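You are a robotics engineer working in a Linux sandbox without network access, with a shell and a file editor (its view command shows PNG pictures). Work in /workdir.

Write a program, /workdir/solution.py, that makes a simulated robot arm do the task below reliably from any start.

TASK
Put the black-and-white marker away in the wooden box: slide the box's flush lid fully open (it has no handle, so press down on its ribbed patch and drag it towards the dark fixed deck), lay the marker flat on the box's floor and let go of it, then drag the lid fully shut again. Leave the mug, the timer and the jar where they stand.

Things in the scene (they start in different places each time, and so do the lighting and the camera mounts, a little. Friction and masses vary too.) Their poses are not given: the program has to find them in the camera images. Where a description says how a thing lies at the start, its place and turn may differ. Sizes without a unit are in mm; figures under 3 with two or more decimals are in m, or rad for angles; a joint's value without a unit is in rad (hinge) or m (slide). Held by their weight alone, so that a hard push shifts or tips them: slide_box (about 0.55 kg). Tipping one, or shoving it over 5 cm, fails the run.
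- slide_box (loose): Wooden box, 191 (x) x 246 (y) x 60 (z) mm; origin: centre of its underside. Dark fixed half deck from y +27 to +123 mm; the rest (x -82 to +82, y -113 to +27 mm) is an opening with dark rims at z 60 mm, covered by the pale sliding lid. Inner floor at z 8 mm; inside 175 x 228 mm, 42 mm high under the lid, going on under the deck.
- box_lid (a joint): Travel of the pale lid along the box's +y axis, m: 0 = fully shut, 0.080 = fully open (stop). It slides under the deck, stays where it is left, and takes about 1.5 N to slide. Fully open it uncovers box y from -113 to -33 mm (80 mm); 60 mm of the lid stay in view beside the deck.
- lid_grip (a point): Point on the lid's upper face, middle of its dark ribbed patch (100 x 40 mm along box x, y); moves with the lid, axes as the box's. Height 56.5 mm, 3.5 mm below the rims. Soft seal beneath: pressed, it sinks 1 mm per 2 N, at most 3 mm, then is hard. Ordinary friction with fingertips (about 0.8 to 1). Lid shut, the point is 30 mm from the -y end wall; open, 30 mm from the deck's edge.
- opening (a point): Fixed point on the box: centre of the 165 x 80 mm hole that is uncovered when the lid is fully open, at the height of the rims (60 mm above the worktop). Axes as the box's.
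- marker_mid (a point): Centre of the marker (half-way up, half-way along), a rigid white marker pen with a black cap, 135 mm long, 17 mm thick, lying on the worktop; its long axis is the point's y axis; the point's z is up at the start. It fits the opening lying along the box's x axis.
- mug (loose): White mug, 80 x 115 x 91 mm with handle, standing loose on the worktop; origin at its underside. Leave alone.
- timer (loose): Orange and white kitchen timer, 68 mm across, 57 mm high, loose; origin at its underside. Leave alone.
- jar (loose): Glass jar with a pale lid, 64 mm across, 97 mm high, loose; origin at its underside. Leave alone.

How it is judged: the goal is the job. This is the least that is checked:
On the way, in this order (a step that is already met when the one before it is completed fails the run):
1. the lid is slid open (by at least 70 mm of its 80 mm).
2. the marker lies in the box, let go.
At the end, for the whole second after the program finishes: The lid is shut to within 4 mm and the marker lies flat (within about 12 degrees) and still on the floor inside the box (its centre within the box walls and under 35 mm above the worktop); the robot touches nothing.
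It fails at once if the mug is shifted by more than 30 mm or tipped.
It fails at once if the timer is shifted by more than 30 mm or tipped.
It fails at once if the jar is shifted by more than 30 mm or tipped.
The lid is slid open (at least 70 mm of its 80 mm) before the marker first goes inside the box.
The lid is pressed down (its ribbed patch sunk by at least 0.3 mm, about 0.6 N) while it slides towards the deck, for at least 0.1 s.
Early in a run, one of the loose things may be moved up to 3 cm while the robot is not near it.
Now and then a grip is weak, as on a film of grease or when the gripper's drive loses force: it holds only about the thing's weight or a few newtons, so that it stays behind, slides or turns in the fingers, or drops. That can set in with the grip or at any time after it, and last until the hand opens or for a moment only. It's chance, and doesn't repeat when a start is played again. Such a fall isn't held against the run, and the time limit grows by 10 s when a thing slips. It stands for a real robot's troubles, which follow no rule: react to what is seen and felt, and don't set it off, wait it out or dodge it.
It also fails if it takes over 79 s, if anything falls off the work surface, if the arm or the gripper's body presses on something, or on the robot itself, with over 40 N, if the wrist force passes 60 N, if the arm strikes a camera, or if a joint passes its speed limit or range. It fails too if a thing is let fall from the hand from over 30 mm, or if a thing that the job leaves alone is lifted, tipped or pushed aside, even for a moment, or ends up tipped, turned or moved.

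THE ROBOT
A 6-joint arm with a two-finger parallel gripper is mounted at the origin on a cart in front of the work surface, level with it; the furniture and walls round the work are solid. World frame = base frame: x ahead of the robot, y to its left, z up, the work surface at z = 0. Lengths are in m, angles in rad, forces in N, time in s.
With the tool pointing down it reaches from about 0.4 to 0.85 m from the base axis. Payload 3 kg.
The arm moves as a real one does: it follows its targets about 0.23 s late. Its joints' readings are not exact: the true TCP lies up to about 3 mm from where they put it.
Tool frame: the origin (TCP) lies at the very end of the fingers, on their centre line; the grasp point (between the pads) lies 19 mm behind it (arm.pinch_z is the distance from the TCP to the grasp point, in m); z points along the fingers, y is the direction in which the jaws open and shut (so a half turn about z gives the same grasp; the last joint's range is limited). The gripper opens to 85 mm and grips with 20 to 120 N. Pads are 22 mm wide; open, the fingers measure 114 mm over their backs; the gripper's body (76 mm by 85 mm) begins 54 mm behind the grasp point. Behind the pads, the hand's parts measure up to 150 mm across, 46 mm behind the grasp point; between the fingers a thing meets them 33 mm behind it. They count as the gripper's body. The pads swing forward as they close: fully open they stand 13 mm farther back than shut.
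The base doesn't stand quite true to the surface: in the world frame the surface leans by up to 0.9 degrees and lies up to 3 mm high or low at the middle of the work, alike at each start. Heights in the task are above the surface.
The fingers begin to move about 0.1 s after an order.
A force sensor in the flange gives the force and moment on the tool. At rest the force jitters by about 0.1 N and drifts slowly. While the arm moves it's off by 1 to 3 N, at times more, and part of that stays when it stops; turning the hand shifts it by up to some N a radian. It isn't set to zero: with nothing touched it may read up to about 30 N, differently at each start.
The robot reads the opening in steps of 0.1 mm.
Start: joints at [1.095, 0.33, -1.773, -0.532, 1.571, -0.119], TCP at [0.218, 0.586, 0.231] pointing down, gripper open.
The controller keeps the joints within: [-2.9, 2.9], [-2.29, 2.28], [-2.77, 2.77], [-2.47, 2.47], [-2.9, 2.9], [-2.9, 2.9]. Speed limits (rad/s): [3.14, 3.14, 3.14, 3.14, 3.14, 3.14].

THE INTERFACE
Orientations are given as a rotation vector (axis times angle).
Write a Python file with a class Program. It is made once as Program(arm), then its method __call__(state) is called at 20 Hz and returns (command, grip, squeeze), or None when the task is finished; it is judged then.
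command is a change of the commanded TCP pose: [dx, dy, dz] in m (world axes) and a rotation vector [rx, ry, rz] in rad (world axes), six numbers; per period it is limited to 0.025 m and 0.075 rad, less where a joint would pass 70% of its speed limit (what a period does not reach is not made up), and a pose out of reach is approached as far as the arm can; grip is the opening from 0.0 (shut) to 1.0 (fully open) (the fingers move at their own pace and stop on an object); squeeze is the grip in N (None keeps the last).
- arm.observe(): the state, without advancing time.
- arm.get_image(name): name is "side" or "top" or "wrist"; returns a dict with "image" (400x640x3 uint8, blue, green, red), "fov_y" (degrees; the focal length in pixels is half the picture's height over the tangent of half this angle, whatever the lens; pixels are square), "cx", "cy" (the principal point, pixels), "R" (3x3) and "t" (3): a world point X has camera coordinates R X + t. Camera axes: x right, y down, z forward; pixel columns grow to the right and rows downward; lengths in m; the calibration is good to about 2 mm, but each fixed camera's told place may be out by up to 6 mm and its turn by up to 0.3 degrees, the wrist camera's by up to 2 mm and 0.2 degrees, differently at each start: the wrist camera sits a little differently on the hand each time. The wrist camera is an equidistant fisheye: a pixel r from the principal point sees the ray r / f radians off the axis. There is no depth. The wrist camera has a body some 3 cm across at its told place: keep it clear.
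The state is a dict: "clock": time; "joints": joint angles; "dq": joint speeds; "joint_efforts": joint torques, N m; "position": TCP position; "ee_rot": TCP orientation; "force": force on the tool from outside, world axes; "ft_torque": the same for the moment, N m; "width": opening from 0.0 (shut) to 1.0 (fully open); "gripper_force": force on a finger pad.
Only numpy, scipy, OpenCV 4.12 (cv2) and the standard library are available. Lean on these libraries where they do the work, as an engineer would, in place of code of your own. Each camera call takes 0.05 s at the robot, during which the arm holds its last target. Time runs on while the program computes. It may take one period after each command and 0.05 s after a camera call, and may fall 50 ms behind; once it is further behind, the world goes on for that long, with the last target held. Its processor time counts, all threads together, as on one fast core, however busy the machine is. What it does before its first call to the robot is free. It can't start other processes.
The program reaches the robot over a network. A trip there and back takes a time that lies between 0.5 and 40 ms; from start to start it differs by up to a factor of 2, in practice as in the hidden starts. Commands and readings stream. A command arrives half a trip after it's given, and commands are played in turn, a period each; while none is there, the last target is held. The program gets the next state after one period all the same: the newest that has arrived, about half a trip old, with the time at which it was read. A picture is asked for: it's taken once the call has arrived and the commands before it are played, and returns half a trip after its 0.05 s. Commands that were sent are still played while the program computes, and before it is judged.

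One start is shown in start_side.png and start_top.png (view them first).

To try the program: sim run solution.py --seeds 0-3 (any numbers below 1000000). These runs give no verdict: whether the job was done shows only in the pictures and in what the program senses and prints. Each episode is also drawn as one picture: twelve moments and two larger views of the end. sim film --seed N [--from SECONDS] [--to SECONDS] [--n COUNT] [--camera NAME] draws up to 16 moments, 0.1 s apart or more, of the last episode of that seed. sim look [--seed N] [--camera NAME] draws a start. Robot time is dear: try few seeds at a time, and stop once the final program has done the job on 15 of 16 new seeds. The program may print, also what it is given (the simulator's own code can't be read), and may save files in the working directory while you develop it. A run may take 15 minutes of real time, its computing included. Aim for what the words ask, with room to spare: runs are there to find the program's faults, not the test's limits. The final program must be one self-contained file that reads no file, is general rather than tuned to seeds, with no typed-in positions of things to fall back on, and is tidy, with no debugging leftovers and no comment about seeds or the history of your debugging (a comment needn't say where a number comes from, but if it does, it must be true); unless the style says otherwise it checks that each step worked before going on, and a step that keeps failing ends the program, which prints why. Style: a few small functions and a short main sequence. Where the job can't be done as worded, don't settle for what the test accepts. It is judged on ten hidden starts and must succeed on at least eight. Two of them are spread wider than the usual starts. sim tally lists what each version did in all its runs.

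View /workdir/start_side.png

View /workdir/start_top.png

```bash
cd /workdir; ls -la; sim --help; sim run --help; sim look --help; sim film --help; nproc; python3 -c "import cv2,scipy,numpy,sys;print(cv2.__version__,scipy.__version__,numpy.__version__,sys.version)"
```

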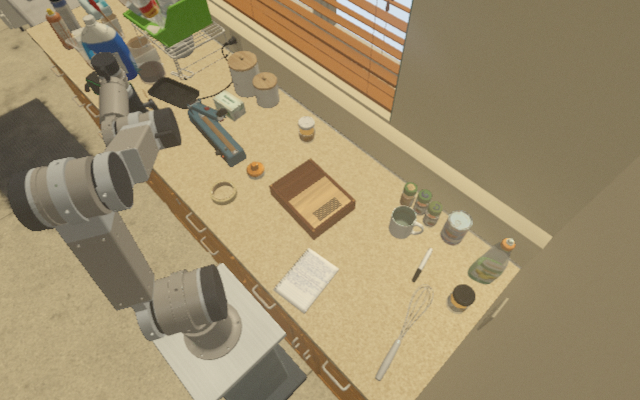

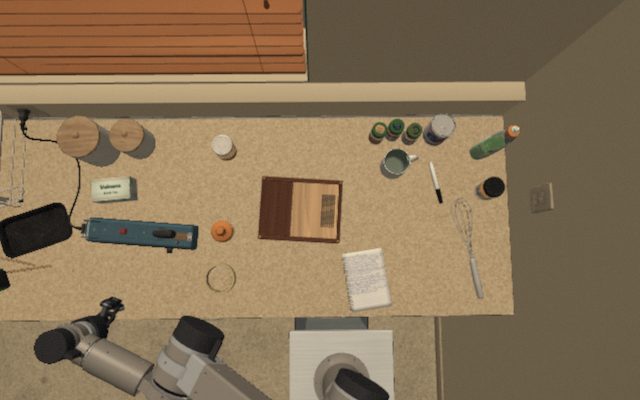

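```text
total 756
drwxr-xr-x  3 agent agent   4096 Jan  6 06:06 .
drwxr-xr-x 23 root  root    4096 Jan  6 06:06 ..
drwxr-xr-x  2 agent agent   4096 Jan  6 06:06 pics
-rw-r--r--  1 agent agent 397308 Jan  1  1970 start_side.png
-rw-r--r--  1 agent agent 363951 Jan  1  1970 start_top.png
usage: sim [-h] {run,look,film,tally} ...

positional arguments:
  {run,look,film,tally}

options:
  -h, --help            show this help message and exit
usage: sim run [-h] [--seeds SEEDS] [--film] program

positional arguments:
  program

options:
  -h, --help     show this help message and exit
  --seeds SEEDS
  --film
usage: sim look [-h] [--seed SEED] [--camera CAMERA]

options:
  -h, --help       show this help message and exit
  --seed SEED
  --camera CAMERA
usage: sim film [-h] [--seed SEED] [--from START] [--to STOP] [--n N]
                [--camera CAMERA]

options:
  -h, --help       show this help message and exit
  --seed SEED
  --from START
  --to STOP
  --n N
  --camera CAMERA
4
4.12.0 1.16.1 2.3.5 3.13.15 (main, Aug  5 2026, 12:25:43) [GCC 15.3.0]
```

```bash
cd /workdir; for s in 0 1 2 3 4 5; do sim look --seed $s --camera top; done; sim look --seed 0 --camera wrist; sim look --seed 0; ls pics; sim tally
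```

```text
picture: /workdir/pics/look_1.png
picture: /workdir/pics/look_2.png
picture: /workdir/pics/look_3.png
picture: /workdir/pics/look_4.png
picture: /workdir/pics/look_5.png
picture: /workdir/pics/look_6.png
picture: /workdir/pics/look_7.png
picture: /workdir/pics/look_8.png
look_1.png
look_2.png
look_3.png
look_4.png
look_5.png
look_6.png
look_7.png
look_8.png
no runs yet
```

```bash
cd /workdir; python3 -c "
import cv2,numpy as np
ims=[cv2.imread(f'pics/look_{i}.png') for i in range(1,9)]
print([i.shape for i in ims])
ims=[cv2.resize(i,(640,400)) if i.shape[:2]!=(400,640) else i for i in ims]
cv2.imwrite('m.png',np.vstack([np.hstack(ims[i:i+2]) for i in range(0,8,2)]))"
```

View /workdir/m.png

```text
[(400, 640, 3), (400, 640, 3), (400, 640, 3), (400, 640, 3), (400, 640, 3), (400, 640, 3), (400, 640, 3), (400, 640, 3)]
```

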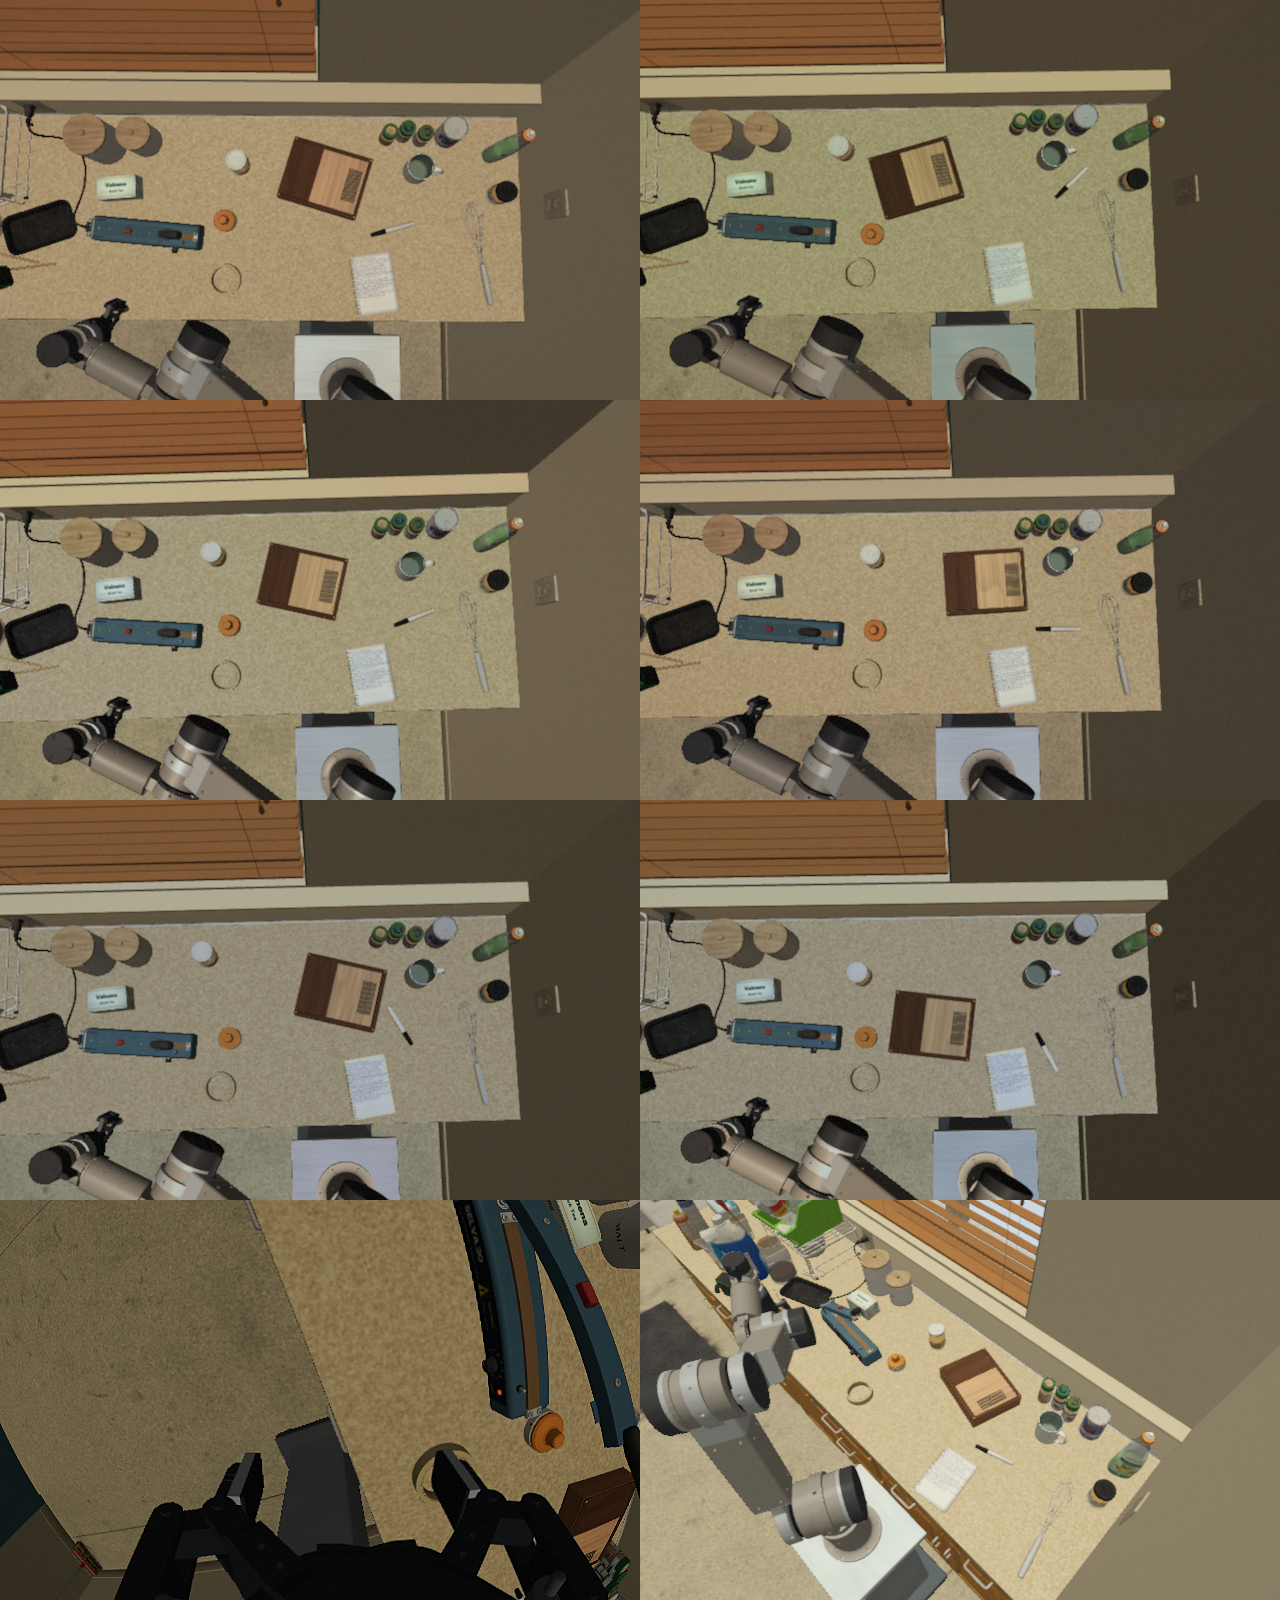

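```bash
cd /workdir; mkdir -p dev; cat > dev/probe.py <<'E'
import numpy as np, pickle
from scipy.spatial.transform import Rotation as Rot
class Program:
    def __init__(s,arm):
        s.arm=arm; s.g=s.main()
        next(s.g)
    def __call__(s,st):
        try: return s.g.send(st)
        except StopIteration: return None
    def main(s):
        st=yield
        print(st, s.arm.pinch_z, [a for a in dir(s.arm) if not a.startswith('_')])
        d={n:s.arm.get_image(n) for n in ('top','side','wrist')}
        for n,v in d.items():
            print(n,{k:x for k,x in v.items() if k!='image'}, 'C',-np.array(v['R']).T@v['t'])
        R=Rot.from_rotvec(st['ee_rot']).as_matrix(); print(R)
        w=d['wrist']; C=-np.array(w['R']).T@w['t']
        print('cam in tool',R.T@(C-st['position']), R.T@np.array(w['R']).T)
        pickle.dump((d,st),open('/workdir/dev/p0.pkl','wb'))
        yield [0]*6,1.0,None
E
sim run dev/probe.py --seeds 4
```

```text
seed 4: ran (1.52 s)
  peaks (forces smoothed over 0.04 s; joint_speed as a share of its limit): {'wrist_N': 0.02, 'joint_speed': 0.0}
  printed:
    {'clock': 0.0, 'joints': array([ 1.09492298,  0.33038834, -1.77327796, -0.5316638 ,  1.57080231,
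           -0.11900076]), 'dq': array([-0.00019466,  0.00061788, -0.00112844, -0.00195018, -0.00147769,
            0.00078175]), 'joint_efforts': array([ 1.09159074e-01, -4.91338620e+01,  2.30477577e+01, -5.65541229e+00,
           -6.13998460e-03, -7.23394447e-03]), 'position': array([0.21823817, 0.58540274, 0.23072639]), 'ee_rot': array([ 2.57999556e+00,  1.79156495e+00, -1.67764659e-03]), 'force': array([-9.67695476, -1.08663157, -2.76775642]), 'ft_torque': array([-0.00069505,  0.29963751, -0.09312746]), 'gripper_force': 0.0, 'width': 0.9998126463700234} 0.0187 ['PlanningError', 'get_image', 'observe', 'pinch_z']
    top {'fov_y': 48.53071507718979, 'cx': 319.0359423454654, 'cy': 205.99477283809256, 'R': array([[-0.03233829, -0.99940094,  0.01232881],
           [-0.99440346,  0.03093037, -0.10102014],
           [ 0.10057829, -0.01552663, -0.99480799]]), 't': array([0.08516174, 0.54504459, 1.31906449])} C [0.41207896 0.08873292 1.36622643]
    side {'fov_y': 54.22274116212858, 'cx': 322.01105062977234, 'cy': 199.75689020362427, 'R': array([[ 0.71046056, -0.7035374 ,  0.01676058],
           [-0.5935742 , -0.61186931, -0.52276727],
           [ 0.37804161,  0.36145688, -0.85231066]]), 't': array([-0.34405807,  0.39144865,  1.16499105])} C [ 0.03637842 -0.42363634  1.20333744]
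    wrist {'fov_y': 65.16255025416599, 'cx': 320.88777534626735, 'cy': 191.67878372624222, 'R': array([[ 9.37546571e-01, -3.47859278e-01, -5.91025614e-04],
           [-3.29597717e-01, -8.88868911e-01,  3.18241109e-01],
           [-1.11228467e-01, -2.98171060e-01, -9.48009624e-01]]), 't': array([0.01221706, 0.55153233, 0.57952303])} C [0.23478919 0.66728676 0.37388037]
    [[ 3.49345242e-01  9.36993912e-01 -5.57890225e-04]
     [ 9.36993313e-01 -3.49345656e-01 -1.06942127e-03]
     [-1.19693775e-03 -1.49142178e-04 -9.99999273e-01]]
    cam in tool [ 0.08233546 -0.01311897 -0.14325068] [[ 1.58632388e-03 -9.48388535e-01 -3.17106717e-01]
     [ 9.99998645e-01  1.64397575e-03  8.57565452e-05]
     [ 4.39985227e-04 -3.17106423e-01  9.48389858e-01]]
seed 4 drawn, picture: /workdir/pics/film_1_4.png
1 run
```

```bash
cd /workdir; mkdir -p dev/looks; time (for s in $(seq 6 53); do p=$(sim look --seed $s --camera top | awk '{print $2}'); cp $p dev/looks/top_$s.png; done); for s in 0 1 2 3 4 5; do cp pics/look_$((s+1)).png dev/looks/top_$s.png; done
python3 -c "
import cv2,numpy as np
ims=[]
for s in range(6,54):
    i=cv2.imread(f'dev/looks/top_{s}.png')[100:320,200:520].copy(); cv2.putText(i,str(s),(5,210),0,0.6,(0,0,255),2); ims.append(i)
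cv2.imwrite('m.png',np.vstack([np.hstack(ims[i:i+6]) for i in range(0,48,6)]))"; sim tally
```

View /workdir/m.png

```text
version 1, dev/probe.py: 1 runs, on seeds 4; peak wrist force 0 N, highest fall 0 mm, largest shift of a thing to be left alone 0 mm
The program as it stands hasn't run.

real	5m15.893s
user	0m3.513s
sys	0m1.742s
```

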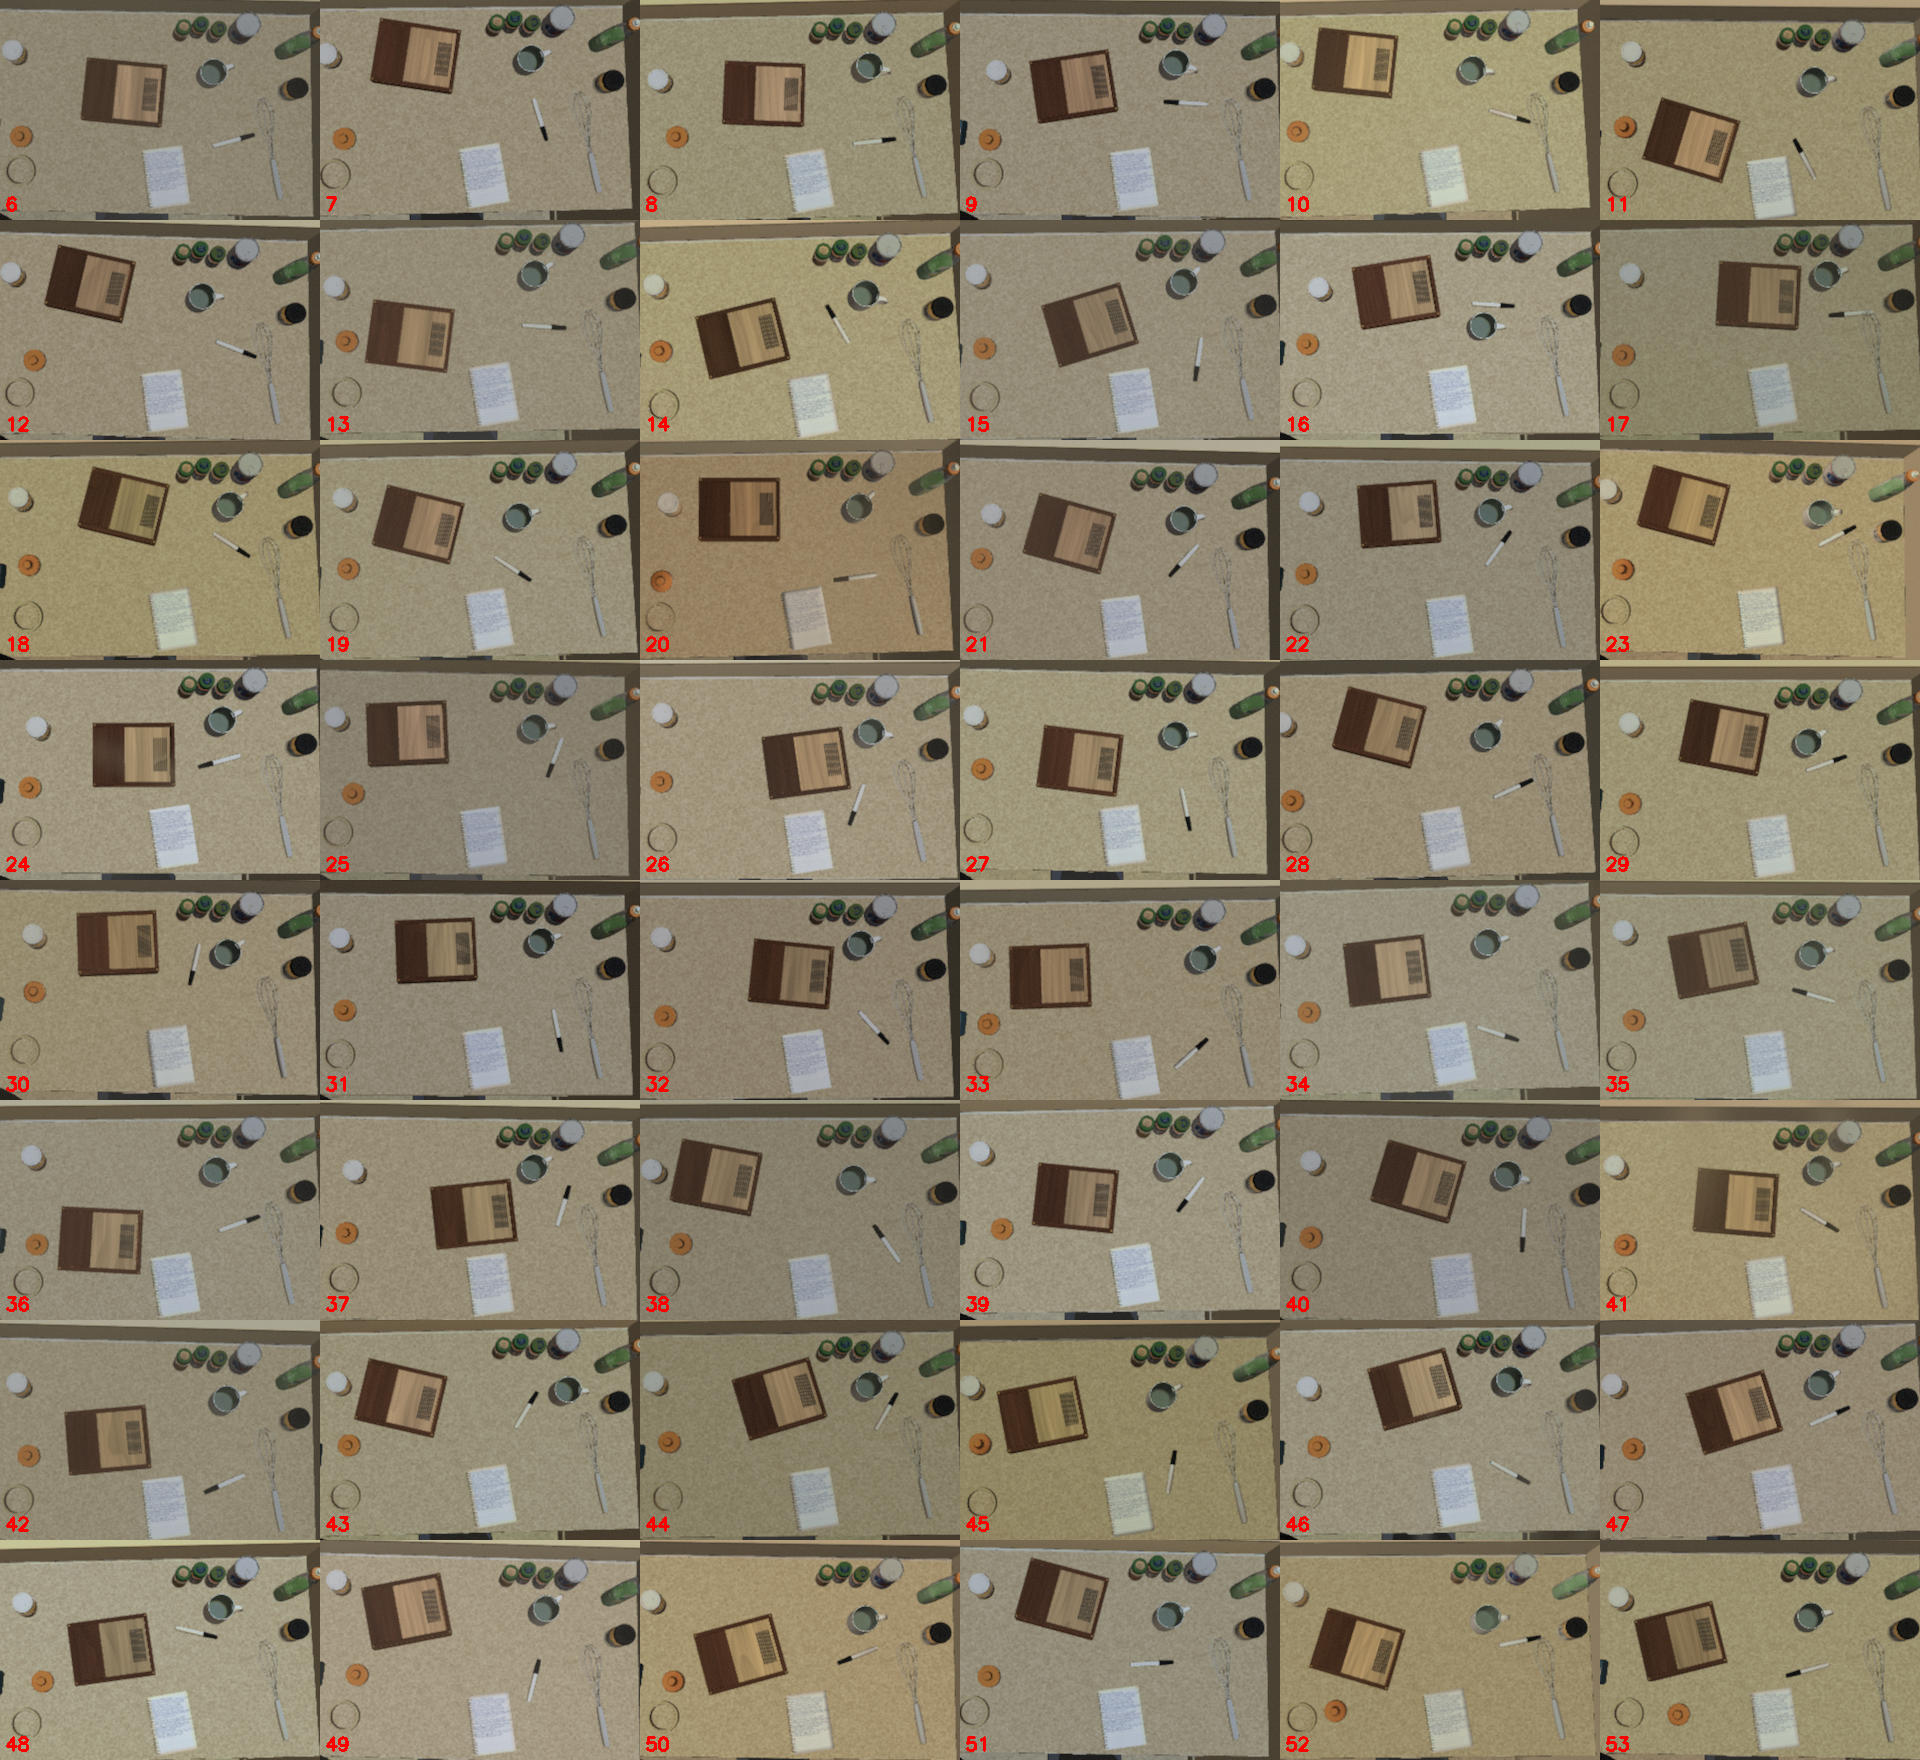

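```bash
cd /workdir; cat > dev/v0.py <<'E'
import numpy as np, cv2
from scipy.spatial.transform import Rotation as Rot
def project(shot,P):
    c=P@shot['R'].T+shot['t']; f=shot['image'].shape[0]/2/np.tan(np.radians(shot['fov_y'])/2)
    if shot.get('fisheye'):
        r=np.hypot(c[...,0],c[...,1])+1e-9; k=np.arctan2(r,c[...,2])/r
    else: k=1/c[...,2]
    return np.stack([shot['cx']+f*k*c[...,0],shot['cy']+f*k*c[...,1]],-1)
def sample(shot,P,img=None):
    uv=project(shot,P).astype(np.float32)
    return cv2.remap(shot['image'] if img is None else img,uv[...,0],uv[...,1],cv2.INTER_LINEAR,borderMode=cv2.BORDER_REPLICATE)
def rz(a): return Rot.from_rotvec([0,0,a]).as_matrix()
def grid(c,yaw,half,res):
    x=np.arange(-round(half[0]/res),round(half[0]/res)+1)*res; y=np.arange(-round(half[1]/res),round(half[1]/res)+1)*res
    X,Y=np.meshgrid(x,y,indexing='ij')
    return np.stack([X,Y,0*X],-1)@rz(yaw).T+c
def box_t(res):
    g=grid(np.zeros(3),0,(.11,.138),res); x=abs(g[...,0]); y=g[...,1]
    t=np.ones(x.shape,np.float32)
    t[(x<.0955)&(abs(y)<.123)]=0
    t[(x<.082)&(y>-.113)&(y<.027)]=.85
    t[(x<.05)&(abs(y+.083)<.02)]=.45
    return t
def find_box(shot):
    res=.005; t=box_t(res); best=(-1,)
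    gray=cv2.GaussianBlur(cv2.cvtColor(shot['image'],cv2.COLOR_BGR2GRAY),(0,0),.8)
    for yaw in np.radians(np.arange(-180,180,3)):
        g=grid(np.array([.6,0,.06]),yaw,(.5,.5),res)
        s=cv2.matchTemplate(sample(shot,g,gray).astype(np.float32),t,cv2.TM_CCOEFF_NORMED)
        _,m,_,(j,i)=cv2.minMaxLoc(s)
        if m>best[0]: best=(m,g[i+t.shape[0]//2,j+t.shape[1]//2],yaw)
    return best
def find_marker(shot,c=np.array([.6,-.1,.0085]),half=.45,res=.003):
    img=np.log(shot['image'][...,0].astype(np.float32)+10); out=[]
    n=lambda d:int(round(d/res))
    for yaw in np.radians(np.arange(-180,180,4)):
        g=grid(c,yaw,(half,half),res); v=sample(shot,g,img)
        b=cv2.blur(v,(n(.009),n(.027)))
        side=[np.roll(b,k*n(.016),1) for k in(-1,1)]
        white=b-np.maximum(*side); black=np.minimum(*side)-b
        s=np.minimum.reduce([np.roll(white,n(.045),0),np.roll(white,n(.02),0),np.roll(white,-n(.0),0),.5*np.roll(black,-n(.046),0)])
        _,m,_,(j,i)=cv2.minMaxLoc(s); out.append((m,g[i,j],yaw))
    out.sort(key=lambda o:-o[0])
    sec=[o[0] for o in out if np.linalg.norm(o[1]-out[0][1])>.06][0]
    return out[0]+(sec,)
if __name__=='__main__':
    import pickle,time
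    d,st=pickle.load(open('dev/p0.pkl','rb')); top=d['top']; ims=[]
    for s in range(54):
        top['image']=im=cv2.imread(f'dev/looks/top_{s}.png')
        t0=time.process_time(); b=find_box(top); t1=time.process_time(); m=find_marker(top)
        print(s,round(b[0],2),b[1].round(3),round(np.degrees(b[2])),'|',round(m[0],2),round(m[3],2),m[1].round(3),round(np.degrees(m[2])),round(t1-t0,2),round(time.process_time()-t1,2))
E
python3 dev/v0.py
```

```text
0 0.94 [0.627 0.049 0.06 ] -18 | 0.23 0.21 [ 0.469 -0.145  0.008] 104 0.96 1.72
1 0.94 [0.636 0.196 0.06 ] 15 | 0.31 0.22 [ 0.616 -0.288  0.008] 132 0.65 1.1
2 0.91 [0.621 0.118 0.06 ] -15 | 0.26 0.22 [0.623 0.007 0.008] -20 0.63 0.97
3 0.93 [ 0.616 -0.009  0.06 ] 3 | 0.24 0.24 [ 0.469 -0.228  0.008] 88 0.62 1.31
4 0.94 [0.586 0.004 0.06 ] -15 | 0.35 0.22 [ 0.476 -0.18   0.008] -152 0.61 1.13
5 0.85 [0.492 0.149 0.06 ] -9 | 0.35 0.28 [ 0.397 -0.197  0.008] 24 0.64 1.67
6 0.89 [0.586 0.057 0.06 ] -6 | 0.33 0.2 [ 0.435 -0.283  0.008] -76 0.62 1.21
7 0.93 [0.698 0.136 0.06 ] -9 | 0.37 0.24 [ 0.495 -0.242  0.008] -168 0.62 1.5
8 0.92 [0.583 0.056 0.06 ] -3 | 0.29 0.25 [ 0.432 -0.281  0.008] -84 0.62 1.58
9 0.9 [0.606 0.086 0.06 ] 6 | 0.35 0.25 [ 0.549 -0.26   0.008] 88 0.59 1.37
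10 0.91 [0.681 0.198 0.06 ] -6 | 0.24 0.19 [ 0.506 -0.276  0.008] -112 0.43 1.05
11 0.92 [0.45  0.154 0.06 ] -18 | 0.25 0.23 [0.964 0.372 0.008] -80 0.45 1.18
12 0.88 [0.677 0.15  0.06 ] -15 | 0.33 0.24 [ 0.465 -0.295  0.008] -116 0.5 1.26
13 0.92 [0.518 0.155 0.06 ] -9 | 0.29 0.2 [ 0.539 -0.253  0.008] -96 0.57 1.48
14 0.93 [0.513 0.12  0.06 ] 12 | 0.31 0.21 [ 0.553 -0.172  0.008] 28 0.6 1.08
15 0.95 [0.548 0.038 0.06 ] 15 | 0.33 0.22 [ 0.439 -0.293  0.008] 168 0.62 1.11
16 0.89 [0.648 0.079 0.06 ] 9 | 0.31 0.22 [ 0.608 -0.222  0.008] -96 0.52 0.81
17 0.93 [ 0.635 -0.049  0.06 ] -6 | 0.23 0.21 [ 0.576 -0.332  0.008] 96 0.46 1.12
18 0.9 [0.666 0.055 0.06 ] -15 | 0.31 0.22 [ 0.539 -0.287  0.008] -124 0.55 0.99
19 0.9 [0.614 0.131 0.06 ] -15 | 0.25 0.2 [ 0.469 -0.161  0.008] -128 0.45 1.47
20 0.91 [0.655 0.125 0.06 ] 0 | 0.3 0.19 [ 0.445 -0.231  0.008] 96 0.47 1.43
21 0.87 [0.585 0.1   0.06 ] -18 | 0.36 0.21 [ 0.49  -0.248  0.008] 136 0.49 0.86
22 0.91 [0.642 0.067 0.06 ] 3 | 0.32 0.23 [ 0.529 -0.236  0.008] -40 0.54 0.94
23 0.92 [0.672 0.172 0.06 ] -15 | 0.37 0.19 [ 0.57  -0.292  0.008] -64 0.61 1.27
24 0.91 [0.576 0.026 0.06 ] -3 | 0.36 0.25 [ 0.554 -0.238  0.008] 104 0.55 1.24
25 0.9 [0.647 0.163 0.06 ] 3 | 0.34 0.21 [ 0.564 -0.291  0.008] 156 0.61 1.01
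26 0.92 [ 0.552 -0.07   0.06 ] 6 | 0.34 0.21 [ 0.423 -0.225  0.008] 156 0.51 0.96
27 0.86 [0.56  0.067 0.06 ] -9 | 0.27 0.22 [ 0.401 -0.255  0.008] -172 0.52 0.88
28 0.93 [0.664 0.123 0.06 ] -15 | 0.29 0.21 [ 0.475 -0.288  0.008] -64 0.6 1.8
29 0.91 [0.632 0.055 0.06 ] -12 | 0.3 0.22 [ 0.551 -0.27   0.008] -72 0.59 1.32
30 0.92 [0.675 0.07  0.06 ] 0 | 0.3 0.22 [ 0.609 -0.168  0.008] 164 0.61 1.18
31 0.91 [0.655 0.075 0.06 ] 0 | 0.31 0.25 [ 0.396 -0.289  0.008] -172 0.61 0.9
32 0.89 [ 0.58  -0.027  0.06 ] -9 | 0.37 0.23 [ 0.41  -0.279  0.008] -140 0.64 1.76
33 0.9 [0.58  0.155 0.06 ] 0 | 0.34 0.29 [ 0.551 -0.549  0.008] -172 0.63 1.36
34 0.94 [0.594 0.105 0.06 ] 6 | 0.24 0.19 [ 0.395 -0.235  0.008] -108 0.57 1.68
35 0.92 [0.622 0.084 0.06 ] 9 | 0.27 0.2 [ 0.515 -0.214  0.008] 72 0.7 1.6
36 0.89 [0.447 0.127 0.06 ] -6 | 0.33 0.24 [ 0.487 -0.307  0.008] -72 0.66 1.06
37 0.87 [ 0.518 -0.029  0.06 ] 6 | 0.37 0.23 [ 0.538 -0.314  0.008] -20 0.58 1.46
38 0.94 [0.637 0.197 0.06 ] -12 | 0.32 0.29 [ 0.424 -0.316  0.008] 32 0.59 1.34
39 0.88 [0.572 0.08  0.06 ] -9 | 0.37 0.2 [ 0.575 -0.279  0.008] 140 0.65 1.2
40 0.96 [0.619 0.01  0.06 ] -18 | 0.34 0.23 [ 0.461 -0.311  0.008] 172 0.65 1.04
41 0.89 [0.557 0.02  0.06 ] -6 | 0.27 0.19 [ 0.494 -0.246  0.008] -124 0.64 0.92
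42 0.91 [0.504 0.105 0.06 ] 3 | 0.34 0.2 [ 0.363 -0.241  0.008] 112 0.61 1.37
43 0.92 [0.633 0.183 0.06 ] -15 | 0.28 0.25 [ 0.598 -0.21   0.008] -36 0.62 0.91
44 0.93 [0.624 0.006 0.06 ] 15 | 0.26 0.21 [ 0.593 -0.332  0.008] -32 0.48 1.1
45 0.93 [0.582 0.179 0.06 ] 9 | 0.26 0.21 [ 0.412 -0.211  0.008] -16 0.48 1.14
46 0.93 [0.657 0.02  0.06 ] 15 | 0.34 0.25 [ 0.6   -0.551  0.008] -172 0.58 1.31
47 0.91 [0.589 0.023 0.06 ] 15 | 0.34 0.21 [ 0.572 -0.279  0.008] -68 0.66 1.71
48 0.86 [0.535 0.094 0.06 ] 6 | 0.29 0.22 [ 0.587 -0.177  0.008] -104 0.61 1.4
49 0.9 [0.655 0.166 0.06 ] 9 | 0.31 0.18 [ 0.441 -0.22   0.008] -16 0.6 1.54
50 0.88 [0.522 0.127 0.06 ] 12 | 0.23 0.23 [0.579 0.027 0.008] 8 0.6 1.35
51 0.94 [0.691 0.118 0.06 ] -18 | 0.38 0.21 [ 0.491 -0.158  0.008] -88 0.7 1.18
52 0.91 [0.542 0.192 0.06 ] -18 | 0.34 0.28 [ 0.553 -0.297  0.008] -80 0.6 1.17
53 0.87 [0.565 0.187 0.06 ] 12 | 0.3 0.2 [ 0.467 -0.198  0.008] 104 0.64 1.34
```

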